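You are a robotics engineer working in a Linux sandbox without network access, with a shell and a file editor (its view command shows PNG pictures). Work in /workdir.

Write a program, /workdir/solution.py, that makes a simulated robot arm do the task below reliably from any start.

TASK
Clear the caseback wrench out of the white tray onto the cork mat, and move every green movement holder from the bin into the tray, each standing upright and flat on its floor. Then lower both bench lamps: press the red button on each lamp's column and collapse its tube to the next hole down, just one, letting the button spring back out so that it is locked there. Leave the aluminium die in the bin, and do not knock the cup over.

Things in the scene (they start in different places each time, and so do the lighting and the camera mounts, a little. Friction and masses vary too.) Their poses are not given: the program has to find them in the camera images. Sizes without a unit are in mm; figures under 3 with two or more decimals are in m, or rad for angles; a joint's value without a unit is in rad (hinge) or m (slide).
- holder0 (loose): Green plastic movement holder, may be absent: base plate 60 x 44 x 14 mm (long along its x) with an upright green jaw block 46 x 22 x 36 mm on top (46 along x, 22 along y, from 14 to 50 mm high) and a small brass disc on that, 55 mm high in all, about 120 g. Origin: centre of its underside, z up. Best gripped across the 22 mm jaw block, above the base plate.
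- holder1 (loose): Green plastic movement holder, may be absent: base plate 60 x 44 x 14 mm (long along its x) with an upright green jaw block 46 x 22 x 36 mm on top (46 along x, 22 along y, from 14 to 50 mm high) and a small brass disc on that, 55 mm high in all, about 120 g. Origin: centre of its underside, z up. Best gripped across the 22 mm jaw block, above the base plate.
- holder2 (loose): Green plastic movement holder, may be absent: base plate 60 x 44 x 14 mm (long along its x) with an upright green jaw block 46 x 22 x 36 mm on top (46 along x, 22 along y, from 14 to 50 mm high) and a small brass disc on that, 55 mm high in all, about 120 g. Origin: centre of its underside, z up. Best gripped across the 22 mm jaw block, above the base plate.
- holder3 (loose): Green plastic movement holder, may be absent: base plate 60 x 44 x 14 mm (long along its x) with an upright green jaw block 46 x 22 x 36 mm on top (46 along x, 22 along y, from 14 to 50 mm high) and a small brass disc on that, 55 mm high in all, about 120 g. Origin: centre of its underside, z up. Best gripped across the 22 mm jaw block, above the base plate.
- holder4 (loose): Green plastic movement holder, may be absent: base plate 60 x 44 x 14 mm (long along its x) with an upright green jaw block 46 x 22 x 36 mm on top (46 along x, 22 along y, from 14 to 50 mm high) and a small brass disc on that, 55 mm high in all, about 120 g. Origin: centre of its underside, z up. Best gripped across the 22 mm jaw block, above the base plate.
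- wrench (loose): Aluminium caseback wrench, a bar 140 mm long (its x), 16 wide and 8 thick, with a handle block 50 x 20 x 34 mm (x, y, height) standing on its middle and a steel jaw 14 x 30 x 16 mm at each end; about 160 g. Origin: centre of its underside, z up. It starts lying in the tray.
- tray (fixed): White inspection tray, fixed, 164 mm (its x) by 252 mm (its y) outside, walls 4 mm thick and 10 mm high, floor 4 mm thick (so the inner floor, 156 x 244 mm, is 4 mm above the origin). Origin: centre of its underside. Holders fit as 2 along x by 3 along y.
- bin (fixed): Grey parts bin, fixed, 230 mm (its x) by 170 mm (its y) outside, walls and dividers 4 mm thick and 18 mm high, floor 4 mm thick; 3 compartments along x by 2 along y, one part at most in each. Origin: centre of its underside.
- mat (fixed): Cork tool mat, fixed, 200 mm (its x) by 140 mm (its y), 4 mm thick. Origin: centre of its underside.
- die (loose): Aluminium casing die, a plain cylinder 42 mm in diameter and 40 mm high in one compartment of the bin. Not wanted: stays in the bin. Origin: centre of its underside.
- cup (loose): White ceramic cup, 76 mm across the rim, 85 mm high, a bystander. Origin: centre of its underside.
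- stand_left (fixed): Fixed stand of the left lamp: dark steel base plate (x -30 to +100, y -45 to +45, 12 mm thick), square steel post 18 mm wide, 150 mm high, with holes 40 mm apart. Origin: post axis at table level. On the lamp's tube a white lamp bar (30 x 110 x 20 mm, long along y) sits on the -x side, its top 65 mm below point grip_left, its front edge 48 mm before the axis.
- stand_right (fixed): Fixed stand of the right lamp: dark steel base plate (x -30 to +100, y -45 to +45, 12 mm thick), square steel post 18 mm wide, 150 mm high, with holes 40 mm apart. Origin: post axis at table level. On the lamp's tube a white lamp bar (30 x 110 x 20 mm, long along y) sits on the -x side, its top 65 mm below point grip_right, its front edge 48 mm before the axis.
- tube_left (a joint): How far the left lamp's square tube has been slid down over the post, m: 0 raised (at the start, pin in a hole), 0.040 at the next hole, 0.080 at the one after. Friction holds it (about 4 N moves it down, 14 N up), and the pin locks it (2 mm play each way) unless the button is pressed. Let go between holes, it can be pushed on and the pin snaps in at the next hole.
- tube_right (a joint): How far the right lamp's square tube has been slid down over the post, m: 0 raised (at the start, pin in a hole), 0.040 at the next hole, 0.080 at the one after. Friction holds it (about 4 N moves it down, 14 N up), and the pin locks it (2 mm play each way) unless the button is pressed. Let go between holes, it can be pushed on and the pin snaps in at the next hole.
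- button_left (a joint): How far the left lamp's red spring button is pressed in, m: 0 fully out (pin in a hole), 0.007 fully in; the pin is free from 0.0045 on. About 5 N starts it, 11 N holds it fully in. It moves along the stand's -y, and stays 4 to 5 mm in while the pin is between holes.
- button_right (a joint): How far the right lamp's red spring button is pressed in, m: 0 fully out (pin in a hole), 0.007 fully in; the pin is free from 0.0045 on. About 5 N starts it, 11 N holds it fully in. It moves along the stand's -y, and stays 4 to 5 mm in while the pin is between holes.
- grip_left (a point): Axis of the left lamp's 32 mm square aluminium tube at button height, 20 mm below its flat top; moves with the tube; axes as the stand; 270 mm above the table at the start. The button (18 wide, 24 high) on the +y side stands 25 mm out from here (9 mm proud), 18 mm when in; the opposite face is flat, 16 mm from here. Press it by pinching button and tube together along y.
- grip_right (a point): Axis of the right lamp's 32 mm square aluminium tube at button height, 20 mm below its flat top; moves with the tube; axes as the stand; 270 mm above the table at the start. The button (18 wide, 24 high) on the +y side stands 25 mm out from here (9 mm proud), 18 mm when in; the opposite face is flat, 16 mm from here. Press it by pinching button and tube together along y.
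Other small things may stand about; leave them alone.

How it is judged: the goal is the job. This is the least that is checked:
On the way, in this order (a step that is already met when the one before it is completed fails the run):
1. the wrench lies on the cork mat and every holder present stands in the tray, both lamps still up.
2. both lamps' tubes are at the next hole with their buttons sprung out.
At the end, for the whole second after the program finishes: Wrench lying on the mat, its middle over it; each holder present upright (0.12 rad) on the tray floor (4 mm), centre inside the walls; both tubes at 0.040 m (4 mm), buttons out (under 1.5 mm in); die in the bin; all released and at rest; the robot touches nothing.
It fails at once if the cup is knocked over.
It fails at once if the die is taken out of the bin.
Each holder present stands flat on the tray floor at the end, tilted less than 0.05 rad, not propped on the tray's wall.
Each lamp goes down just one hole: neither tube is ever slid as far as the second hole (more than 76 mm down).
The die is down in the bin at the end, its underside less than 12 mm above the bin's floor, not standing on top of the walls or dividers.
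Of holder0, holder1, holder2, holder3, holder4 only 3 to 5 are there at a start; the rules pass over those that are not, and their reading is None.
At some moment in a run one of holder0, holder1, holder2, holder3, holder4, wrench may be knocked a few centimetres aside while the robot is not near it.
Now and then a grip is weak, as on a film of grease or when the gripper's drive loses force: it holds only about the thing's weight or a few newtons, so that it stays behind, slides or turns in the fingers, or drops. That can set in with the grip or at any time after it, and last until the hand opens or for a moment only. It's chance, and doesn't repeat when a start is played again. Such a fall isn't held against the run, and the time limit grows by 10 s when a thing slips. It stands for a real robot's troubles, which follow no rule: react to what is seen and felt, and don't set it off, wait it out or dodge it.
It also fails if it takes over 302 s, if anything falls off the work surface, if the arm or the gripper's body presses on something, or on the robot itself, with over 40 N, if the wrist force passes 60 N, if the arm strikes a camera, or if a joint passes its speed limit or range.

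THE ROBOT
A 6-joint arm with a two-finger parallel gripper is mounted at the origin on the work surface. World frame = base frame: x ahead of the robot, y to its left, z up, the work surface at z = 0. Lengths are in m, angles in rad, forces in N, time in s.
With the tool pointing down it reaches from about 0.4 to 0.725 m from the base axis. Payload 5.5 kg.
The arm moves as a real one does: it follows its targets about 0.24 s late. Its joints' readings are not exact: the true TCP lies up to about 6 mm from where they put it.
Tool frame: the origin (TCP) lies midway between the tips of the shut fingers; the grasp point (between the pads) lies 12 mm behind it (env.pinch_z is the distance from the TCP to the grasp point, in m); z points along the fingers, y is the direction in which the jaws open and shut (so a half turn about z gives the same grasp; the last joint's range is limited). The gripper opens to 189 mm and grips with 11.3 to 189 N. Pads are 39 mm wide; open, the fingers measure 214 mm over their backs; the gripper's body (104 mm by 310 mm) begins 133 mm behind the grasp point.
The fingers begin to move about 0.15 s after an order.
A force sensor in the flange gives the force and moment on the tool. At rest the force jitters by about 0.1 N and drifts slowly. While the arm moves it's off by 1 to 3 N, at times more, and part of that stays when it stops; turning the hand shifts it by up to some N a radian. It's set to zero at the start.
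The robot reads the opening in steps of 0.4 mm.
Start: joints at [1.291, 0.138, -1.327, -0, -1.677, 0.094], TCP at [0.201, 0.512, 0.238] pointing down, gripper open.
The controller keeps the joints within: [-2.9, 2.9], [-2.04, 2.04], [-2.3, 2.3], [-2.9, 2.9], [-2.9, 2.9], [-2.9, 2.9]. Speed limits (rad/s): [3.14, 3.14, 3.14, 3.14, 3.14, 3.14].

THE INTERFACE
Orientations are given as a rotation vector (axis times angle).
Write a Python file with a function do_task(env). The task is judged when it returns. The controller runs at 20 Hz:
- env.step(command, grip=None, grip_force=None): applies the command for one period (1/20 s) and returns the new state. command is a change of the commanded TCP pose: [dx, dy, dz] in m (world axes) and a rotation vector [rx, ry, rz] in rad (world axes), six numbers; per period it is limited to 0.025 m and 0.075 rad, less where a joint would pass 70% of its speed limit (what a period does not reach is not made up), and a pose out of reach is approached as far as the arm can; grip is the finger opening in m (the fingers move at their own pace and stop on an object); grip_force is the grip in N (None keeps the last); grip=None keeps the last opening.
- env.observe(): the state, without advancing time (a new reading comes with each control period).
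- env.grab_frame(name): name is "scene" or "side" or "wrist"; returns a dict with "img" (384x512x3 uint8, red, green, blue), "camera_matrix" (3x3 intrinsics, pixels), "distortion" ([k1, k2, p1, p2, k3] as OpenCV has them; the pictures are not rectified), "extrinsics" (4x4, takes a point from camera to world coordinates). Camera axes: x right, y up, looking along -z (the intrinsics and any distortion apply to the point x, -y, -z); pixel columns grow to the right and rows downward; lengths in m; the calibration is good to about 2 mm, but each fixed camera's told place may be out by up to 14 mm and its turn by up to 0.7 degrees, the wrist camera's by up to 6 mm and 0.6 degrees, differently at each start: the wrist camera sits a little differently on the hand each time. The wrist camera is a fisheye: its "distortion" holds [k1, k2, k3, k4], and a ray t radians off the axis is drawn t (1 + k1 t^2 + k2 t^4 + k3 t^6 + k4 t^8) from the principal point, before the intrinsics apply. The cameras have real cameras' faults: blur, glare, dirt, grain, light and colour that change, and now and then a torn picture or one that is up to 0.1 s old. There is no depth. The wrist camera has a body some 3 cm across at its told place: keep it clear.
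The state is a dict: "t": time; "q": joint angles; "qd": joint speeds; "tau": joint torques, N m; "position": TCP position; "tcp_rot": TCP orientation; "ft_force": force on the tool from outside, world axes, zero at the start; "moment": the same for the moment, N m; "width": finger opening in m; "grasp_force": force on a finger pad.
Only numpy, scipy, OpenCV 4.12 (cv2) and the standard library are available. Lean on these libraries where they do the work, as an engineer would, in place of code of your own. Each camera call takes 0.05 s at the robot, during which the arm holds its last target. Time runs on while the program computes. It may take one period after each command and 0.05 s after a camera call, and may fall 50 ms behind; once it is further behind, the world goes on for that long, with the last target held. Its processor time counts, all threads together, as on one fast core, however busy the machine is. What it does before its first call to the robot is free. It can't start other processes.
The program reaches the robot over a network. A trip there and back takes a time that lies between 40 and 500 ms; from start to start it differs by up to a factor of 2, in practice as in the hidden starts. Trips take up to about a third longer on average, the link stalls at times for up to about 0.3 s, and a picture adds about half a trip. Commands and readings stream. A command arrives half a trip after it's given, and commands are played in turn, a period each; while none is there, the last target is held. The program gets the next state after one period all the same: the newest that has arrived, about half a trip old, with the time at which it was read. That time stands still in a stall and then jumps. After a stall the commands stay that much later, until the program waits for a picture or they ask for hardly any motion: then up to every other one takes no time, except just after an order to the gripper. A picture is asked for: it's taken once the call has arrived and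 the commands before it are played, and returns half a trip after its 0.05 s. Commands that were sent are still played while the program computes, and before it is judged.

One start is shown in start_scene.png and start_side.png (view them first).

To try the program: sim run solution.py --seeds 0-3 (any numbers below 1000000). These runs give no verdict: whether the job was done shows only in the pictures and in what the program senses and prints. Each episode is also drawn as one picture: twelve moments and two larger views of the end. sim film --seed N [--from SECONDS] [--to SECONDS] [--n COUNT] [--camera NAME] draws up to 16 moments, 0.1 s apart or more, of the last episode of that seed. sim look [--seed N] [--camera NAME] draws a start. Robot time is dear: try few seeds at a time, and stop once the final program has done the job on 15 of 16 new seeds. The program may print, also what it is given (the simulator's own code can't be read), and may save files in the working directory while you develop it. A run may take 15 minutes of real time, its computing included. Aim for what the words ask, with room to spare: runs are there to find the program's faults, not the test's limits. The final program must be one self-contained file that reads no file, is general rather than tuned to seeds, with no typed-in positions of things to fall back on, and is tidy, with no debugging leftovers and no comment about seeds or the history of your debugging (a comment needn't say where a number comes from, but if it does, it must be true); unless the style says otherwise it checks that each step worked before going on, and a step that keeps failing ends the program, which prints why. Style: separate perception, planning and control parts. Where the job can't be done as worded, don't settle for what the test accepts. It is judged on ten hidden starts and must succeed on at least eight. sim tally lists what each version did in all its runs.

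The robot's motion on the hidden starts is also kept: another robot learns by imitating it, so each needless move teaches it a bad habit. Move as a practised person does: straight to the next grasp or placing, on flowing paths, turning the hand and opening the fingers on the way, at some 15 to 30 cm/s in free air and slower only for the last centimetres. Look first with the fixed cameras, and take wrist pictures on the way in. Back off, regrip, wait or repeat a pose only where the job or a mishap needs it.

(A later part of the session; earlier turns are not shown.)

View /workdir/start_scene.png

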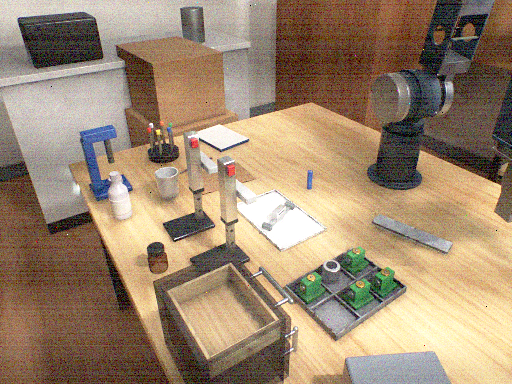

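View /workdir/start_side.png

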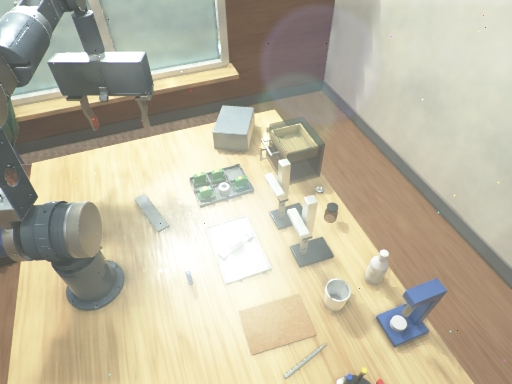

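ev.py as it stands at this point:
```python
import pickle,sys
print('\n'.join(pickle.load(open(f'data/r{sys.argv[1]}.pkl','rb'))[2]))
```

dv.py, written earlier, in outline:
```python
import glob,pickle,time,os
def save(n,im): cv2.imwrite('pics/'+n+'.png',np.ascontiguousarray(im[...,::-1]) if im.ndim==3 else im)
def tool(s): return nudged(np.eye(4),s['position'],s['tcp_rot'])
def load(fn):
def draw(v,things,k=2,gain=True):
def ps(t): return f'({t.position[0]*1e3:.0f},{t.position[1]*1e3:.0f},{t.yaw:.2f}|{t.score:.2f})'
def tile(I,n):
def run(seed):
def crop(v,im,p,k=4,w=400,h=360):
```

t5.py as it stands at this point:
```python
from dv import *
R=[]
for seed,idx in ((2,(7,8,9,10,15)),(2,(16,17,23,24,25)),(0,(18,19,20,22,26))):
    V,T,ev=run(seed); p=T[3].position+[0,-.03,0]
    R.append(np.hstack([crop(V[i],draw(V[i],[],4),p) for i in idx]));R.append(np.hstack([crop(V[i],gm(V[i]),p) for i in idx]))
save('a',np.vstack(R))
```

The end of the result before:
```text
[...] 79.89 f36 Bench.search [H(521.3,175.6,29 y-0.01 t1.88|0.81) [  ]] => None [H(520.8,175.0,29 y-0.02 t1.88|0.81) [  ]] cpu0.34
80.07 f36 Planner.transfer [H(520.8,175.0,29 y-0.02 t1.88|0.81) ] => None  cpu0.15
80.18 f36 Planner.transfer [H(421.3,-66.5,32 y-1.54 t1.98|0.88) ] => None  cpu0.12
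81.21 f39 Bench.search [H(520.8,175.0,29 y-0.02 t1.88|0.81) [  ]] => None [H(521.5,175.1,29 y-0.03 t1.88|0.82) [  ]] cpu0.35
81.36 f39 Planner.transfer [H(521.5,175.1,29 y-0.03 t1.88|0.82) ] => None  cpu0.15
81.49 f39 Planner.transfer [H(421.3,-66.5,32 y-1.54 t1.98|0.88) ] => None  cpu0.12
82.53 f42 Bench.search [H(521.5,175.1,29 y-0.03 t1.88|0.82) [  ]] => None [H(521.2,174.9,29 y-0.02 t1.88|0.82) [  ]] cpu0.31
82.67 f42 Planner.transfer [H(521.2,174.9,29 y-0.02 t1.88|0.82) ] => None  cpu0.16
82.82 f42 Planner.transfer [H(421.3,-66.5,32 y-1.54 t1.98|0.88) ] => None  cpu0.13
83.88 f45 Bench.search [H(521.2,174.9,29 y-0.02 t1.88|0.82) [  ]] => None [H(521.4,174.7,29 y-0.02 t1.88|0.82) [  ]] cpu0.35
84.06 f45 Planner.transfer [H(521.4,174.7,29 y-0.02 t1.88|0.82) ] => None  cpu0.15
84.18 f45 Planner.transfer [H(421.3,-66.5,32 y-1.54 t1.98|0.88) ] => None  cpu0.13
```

```bash
cd /workdir; python3 ev.py 12 | head -30 | cut -c1-420; python3 ev.py 12 | awk '$1>31&&$1<41'; cat > t5.py <<'E'
from dv import *
I=[]
for seed,idx in ((10,(22,23,24)),(11,(22,24,31)),(12,(1,3,8)),(12,(12,13,14)),(12,(28,29,30))):
    V,T,ev=run(seed); I+=[draw(V[i],[],2)[120:640,150:850] if (seed,i)!=(12,1) else draw(V[i],[],2)[240:760,150:850] for i in idx]
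save('a',tile(I,3))
E
python3 t5.py
```

View /workdir/pics/a.png

```text
start [L(673.8,42.8,0 y-0.04 t0.00|0.48) L(678.3,-125.3,0 y-0.17 t0.00|0.62) B(492.8,279.1,0 y-0.13 t0.00|0.47) T(485.1,4.9,0 y-0.07 t0.00|0.62) M(303.7,255.1,0 y0.30 t0.00|0.36) D(417.8,254.1,4 y-0.12 t0.00|0.69) W(491.3,57.4,4 y0.91 t0.00|0.25) H(490.4,235.4,4 y-0.06 t0.00|0.00) H(500.5,328.2,4 y-0.05 t0.00|0.00) H(563.5,228.7,4 y-0.11 t0.00|0.00) H(574.8,316.0,4 y-0.08 t0.00|0.00)]
1.47 f2 Planner.transfer [W(491.3,57.4,4 y0.91 t0.00|0.25) ] => ax0 [0.491, 0.057, 0.024, -0.658, 0.0, 0.0]->[0.304, 0.255, 0.024, -1.275, 0.0, 0.0]  cpu0.04
1.47 f2 Planner.route [  0.0780 0.2100] => [  ]  cpu0.01
4.45 f3 Bench.anchor [] => True  cpu0.06
4.49 f3 Planner.transfer [W(497.2,50.9,4 y0.91 t0.00|0.25) ] => ax0 [0.497, 0.051, 0.024, -0.658, 0.0, 0.0]->[0.31, 0.252, 0.024, -1.275, 0.0, 0.0]  cpu0.03
4.49 f3 Bench.sight_wrench [[]] => W(495.1,52.0,4 y0.90 t0.00|0.38)  cpu0.01
4.49 f3 Planner.transfer [W(495.1,52.0,4 y0.90 t0.00|0.25) ] => ax0 [0.495, 0.052, 0.024, -0.675, 0.0, 0.0]->[0.31, 0.252, 0.024, -1.275, 0.0, 0.0]  cpu0.03
4.49 f3 Planner.route [  0.0780 0.1580 None] => [  ]  cpu0.01
5.81 f3 Arm.approach [[  ] 0.0300] => True  cpu0.03
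6.32 f3 Arm.grasp [15.0000] => 0.0499  cpu0.01
6.32 f3 Job.pick [W(495.1,52.0,4 y0.90 t0.00|0.25) ax0 [0.495, 0.052, 0.024, -0.675, 0.0, 0.0]->[0.31, 0.252, 0.024, -1.275, 0.0, 0.0]] => True  cpu0.05
6.32 f3 Planner.route [  0.0500] => [  ]  cpu0.01
7.41 HOOK drop
10.50 f6 Bench.search [W(353.3,208.7,124 y0.42 t0.00|0.25) [  ]] => None [W(372.0,178.7,0 y0.38 t0.00|0.24) [  ]] cpu0.74
10.50 f6 Job.place [W(495.1,52.0,4 y0.90 t0.00|0.25) ax0 [0.495, 0.052, 0.024, -0.675, 0.0, 0.0]->[0.31, 0.252, 0.024, -1.275, 0.0, 0.0]] => None  cpu0.81
10.50 f6 Planner.transfer [W(372.0,178.7,0 y0.38 t0.00|0.24) ] => ax1 [0.372, 0.179, 0.026, 0.383, 0.0, 0.0]->[0.31, 0.252, 0.03, 0.296, 0.0, 0.0]  cpu0.03
10.50 f6 Planner.route [  0.0600 0.1500] => [  ]  cpu0.01
13.03 f7 Bench.sight_wrench [[]] => W(368.4,179.5,0 y0.49 t0.00|0.51)  cpu0.02
13.03 f7 Planner.transfer [W(368.4,179.5,0 y0.49 t0.00|0.24) ] => ax1 [0.368, 0.18, 0.016, 0.492, 0.0, 0.0]->[0.31, 0.252, 0.02, 0.296, 0.0, 0.0]  cpu0.02
13.03 f7 Planner.route [  0.0600 0.0890 None] => [  ]  cpu0.01
14.07 f7 Arm.approach [[  ] 0.0300] => True  cpu0.02
14.62 f7 Arm.grasp [15.0000] => 0.0203  cpu0.01
14.62 f7 Job.pick [W(368.4,179.5,0 y0.49 t0.00|0.24) ax1 [0.368, 0.18, 0.016, 0.492, 0.0, 0.0]->[0.31, 0.252, 0.02, 0.296, 0.0, 0.0]] => True  cpu0.03
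14.62 f7 Planner.route [  0.0200] => [  ]  cpu0.01
16.44 f8 Bench.refine [M(309.7,251.5,0 y0.30 t0.00|0.36)  0.0240] => True [M(292.7,243.3,0 y0.29 t0.00|0.36)  0.0240] cpu0.02
16.44 f8 Bench.sight_holder [H(497.3,230.3,4 y-0.06 t0.00|0.00) []] => H(497.5,228.8,4 y-0.09 t0.00|0.95)  cpu0.01
16.44 f8 Planner.placing [W(309.7,251.5,79 y0.30 t0.00|0.24) Grip(point=(0, 0, 0.028), axis=1, width=0.02, opening=0.06, cost=0.0) ] => ax1 [0.31, 0.252, 0.095, 0.296, 0.0, 0.0]->[0.293, 0.243, 0.02, 0.287, 0.0, 0.0]  cpu0.00
16.44 f8 Planner.route [  0.0200 0.0830 W(309.7,251.5,79 y0.30 t0.00|0.24)] => [  ]  cpu0.01
17.60 f8 Arm.approach [[  ] 0.0080] => True  cpu0.02
17.94 f8 Job.place [W(368.4,179.5,0 y0.49 t0.00|0.24) ax1 [0.368, 0.18, 0.016, 0.492, 0.0, 0.0]->[0.31, 0.252, 0.02, 0.296, 0.0, 0.0]] => None  cpu0.10
31.21 f13 Arm.approach [[] 0.0030] => True  cpu0.04
31.67 f13 Arm.grasp [15.0000] => 0.0464  cpu0.01
31.67 f13 Job.pick [H(502.5,78.2,29 y-2.89 t1.73|0.87) ax0 [0.495, 0.109, 0.023, -1.354, -0.599, 0.055]->[0.448, -0.07, 0.041, -1.636, 0.881, 0.018]] => True  cpu0.07
31.67 f13 Planner.route [  0.0460] => [  ]  cpu0.01
34.15 f14 Bench.refine [T(489.3,-0.6,0 y-0.08 t0.00|0.62)  0.0060] => True [T(488.8,-4.5,0 y-0.08 t0.00|0.62)  0.0060] cpu0.01
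34.15 f14 Planner.placing [H(447.2,-78.4,85 y3.06 t0.25|0.87) Grip(point=(0, 0, 0.039), axis=0, width=0.046, opening=0.07, cost=1.0) ] => None  cpu0.00
34.15 f14 Planner.route [  0.0460 0.1038 H(447.2,-78.4,85 y3.06 t0.25|0.87)] => [  ]  cpu0.01
36.89 f14 Arm.approach [[  ] 0.0100] => True  cpu0.04
38.89 f14 Arm.approach [[] 0.0030] => True  cpu0.03
39.25 f14 Job.place [H(502.5,78.2,29 y-2.89 t1.73|0.87) ax0 [0.495, 0.109, 0.023, -1.354, -0.599, 0.055]->[0.448, -0.07, 0.041, -1.636, 0.881, 0.018]] => None  cpu0.13
39.37 f14 Planner.transfer [H(502.5,78.2,29 y-2.89 t1.73|0.87) ] => ax0 [0.496, 0.108, 0.024, -1.365, -0.749, 0.061]->[0.448, -0.078, 0.035, -1.646, 0.981, 0.0]  cpu0.17
39.37 f14 Planner.route [  0.0684 0.0993] => [  ]  cpu0.01
40.58 f15 Bench.sight_holder [H(497.3,230.3,4 y-0.06 t0.00|0.00) []] => None  cpu0.01
40.58 f15 Bench.sight_holder [H(508.0,323.8,4 y-0.05 t0.00|0.00) []] => None  cpu0.00
40.58 f15 Bench.sight_holder [H(502.5,78.2,29 y-2.89 t1.73|0.87) []] => H(503.4,76.9,29 y-2.88 t1.73|0.89)  cpu0.01
40.58 f15 Bench.sight_holder [H(582.7,311.0,4 y-0.08 t0.00|0.00) []] => None  cpu0.00
40.76 f15 Planner.transfer [H(502.5,78.2,29 y-2.89 t1.73|0.87) ] => ax0 [0.496, 0.108, 0.024, -1.365, -0.749, 0.061]->[0.448, -0.078, 0.035, -1.646, 0.981, 0.0]  cpu0.17
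40.76 f15 Planner.route [  0.0700 0.0873 None] => [  ]  cpu0.01
```

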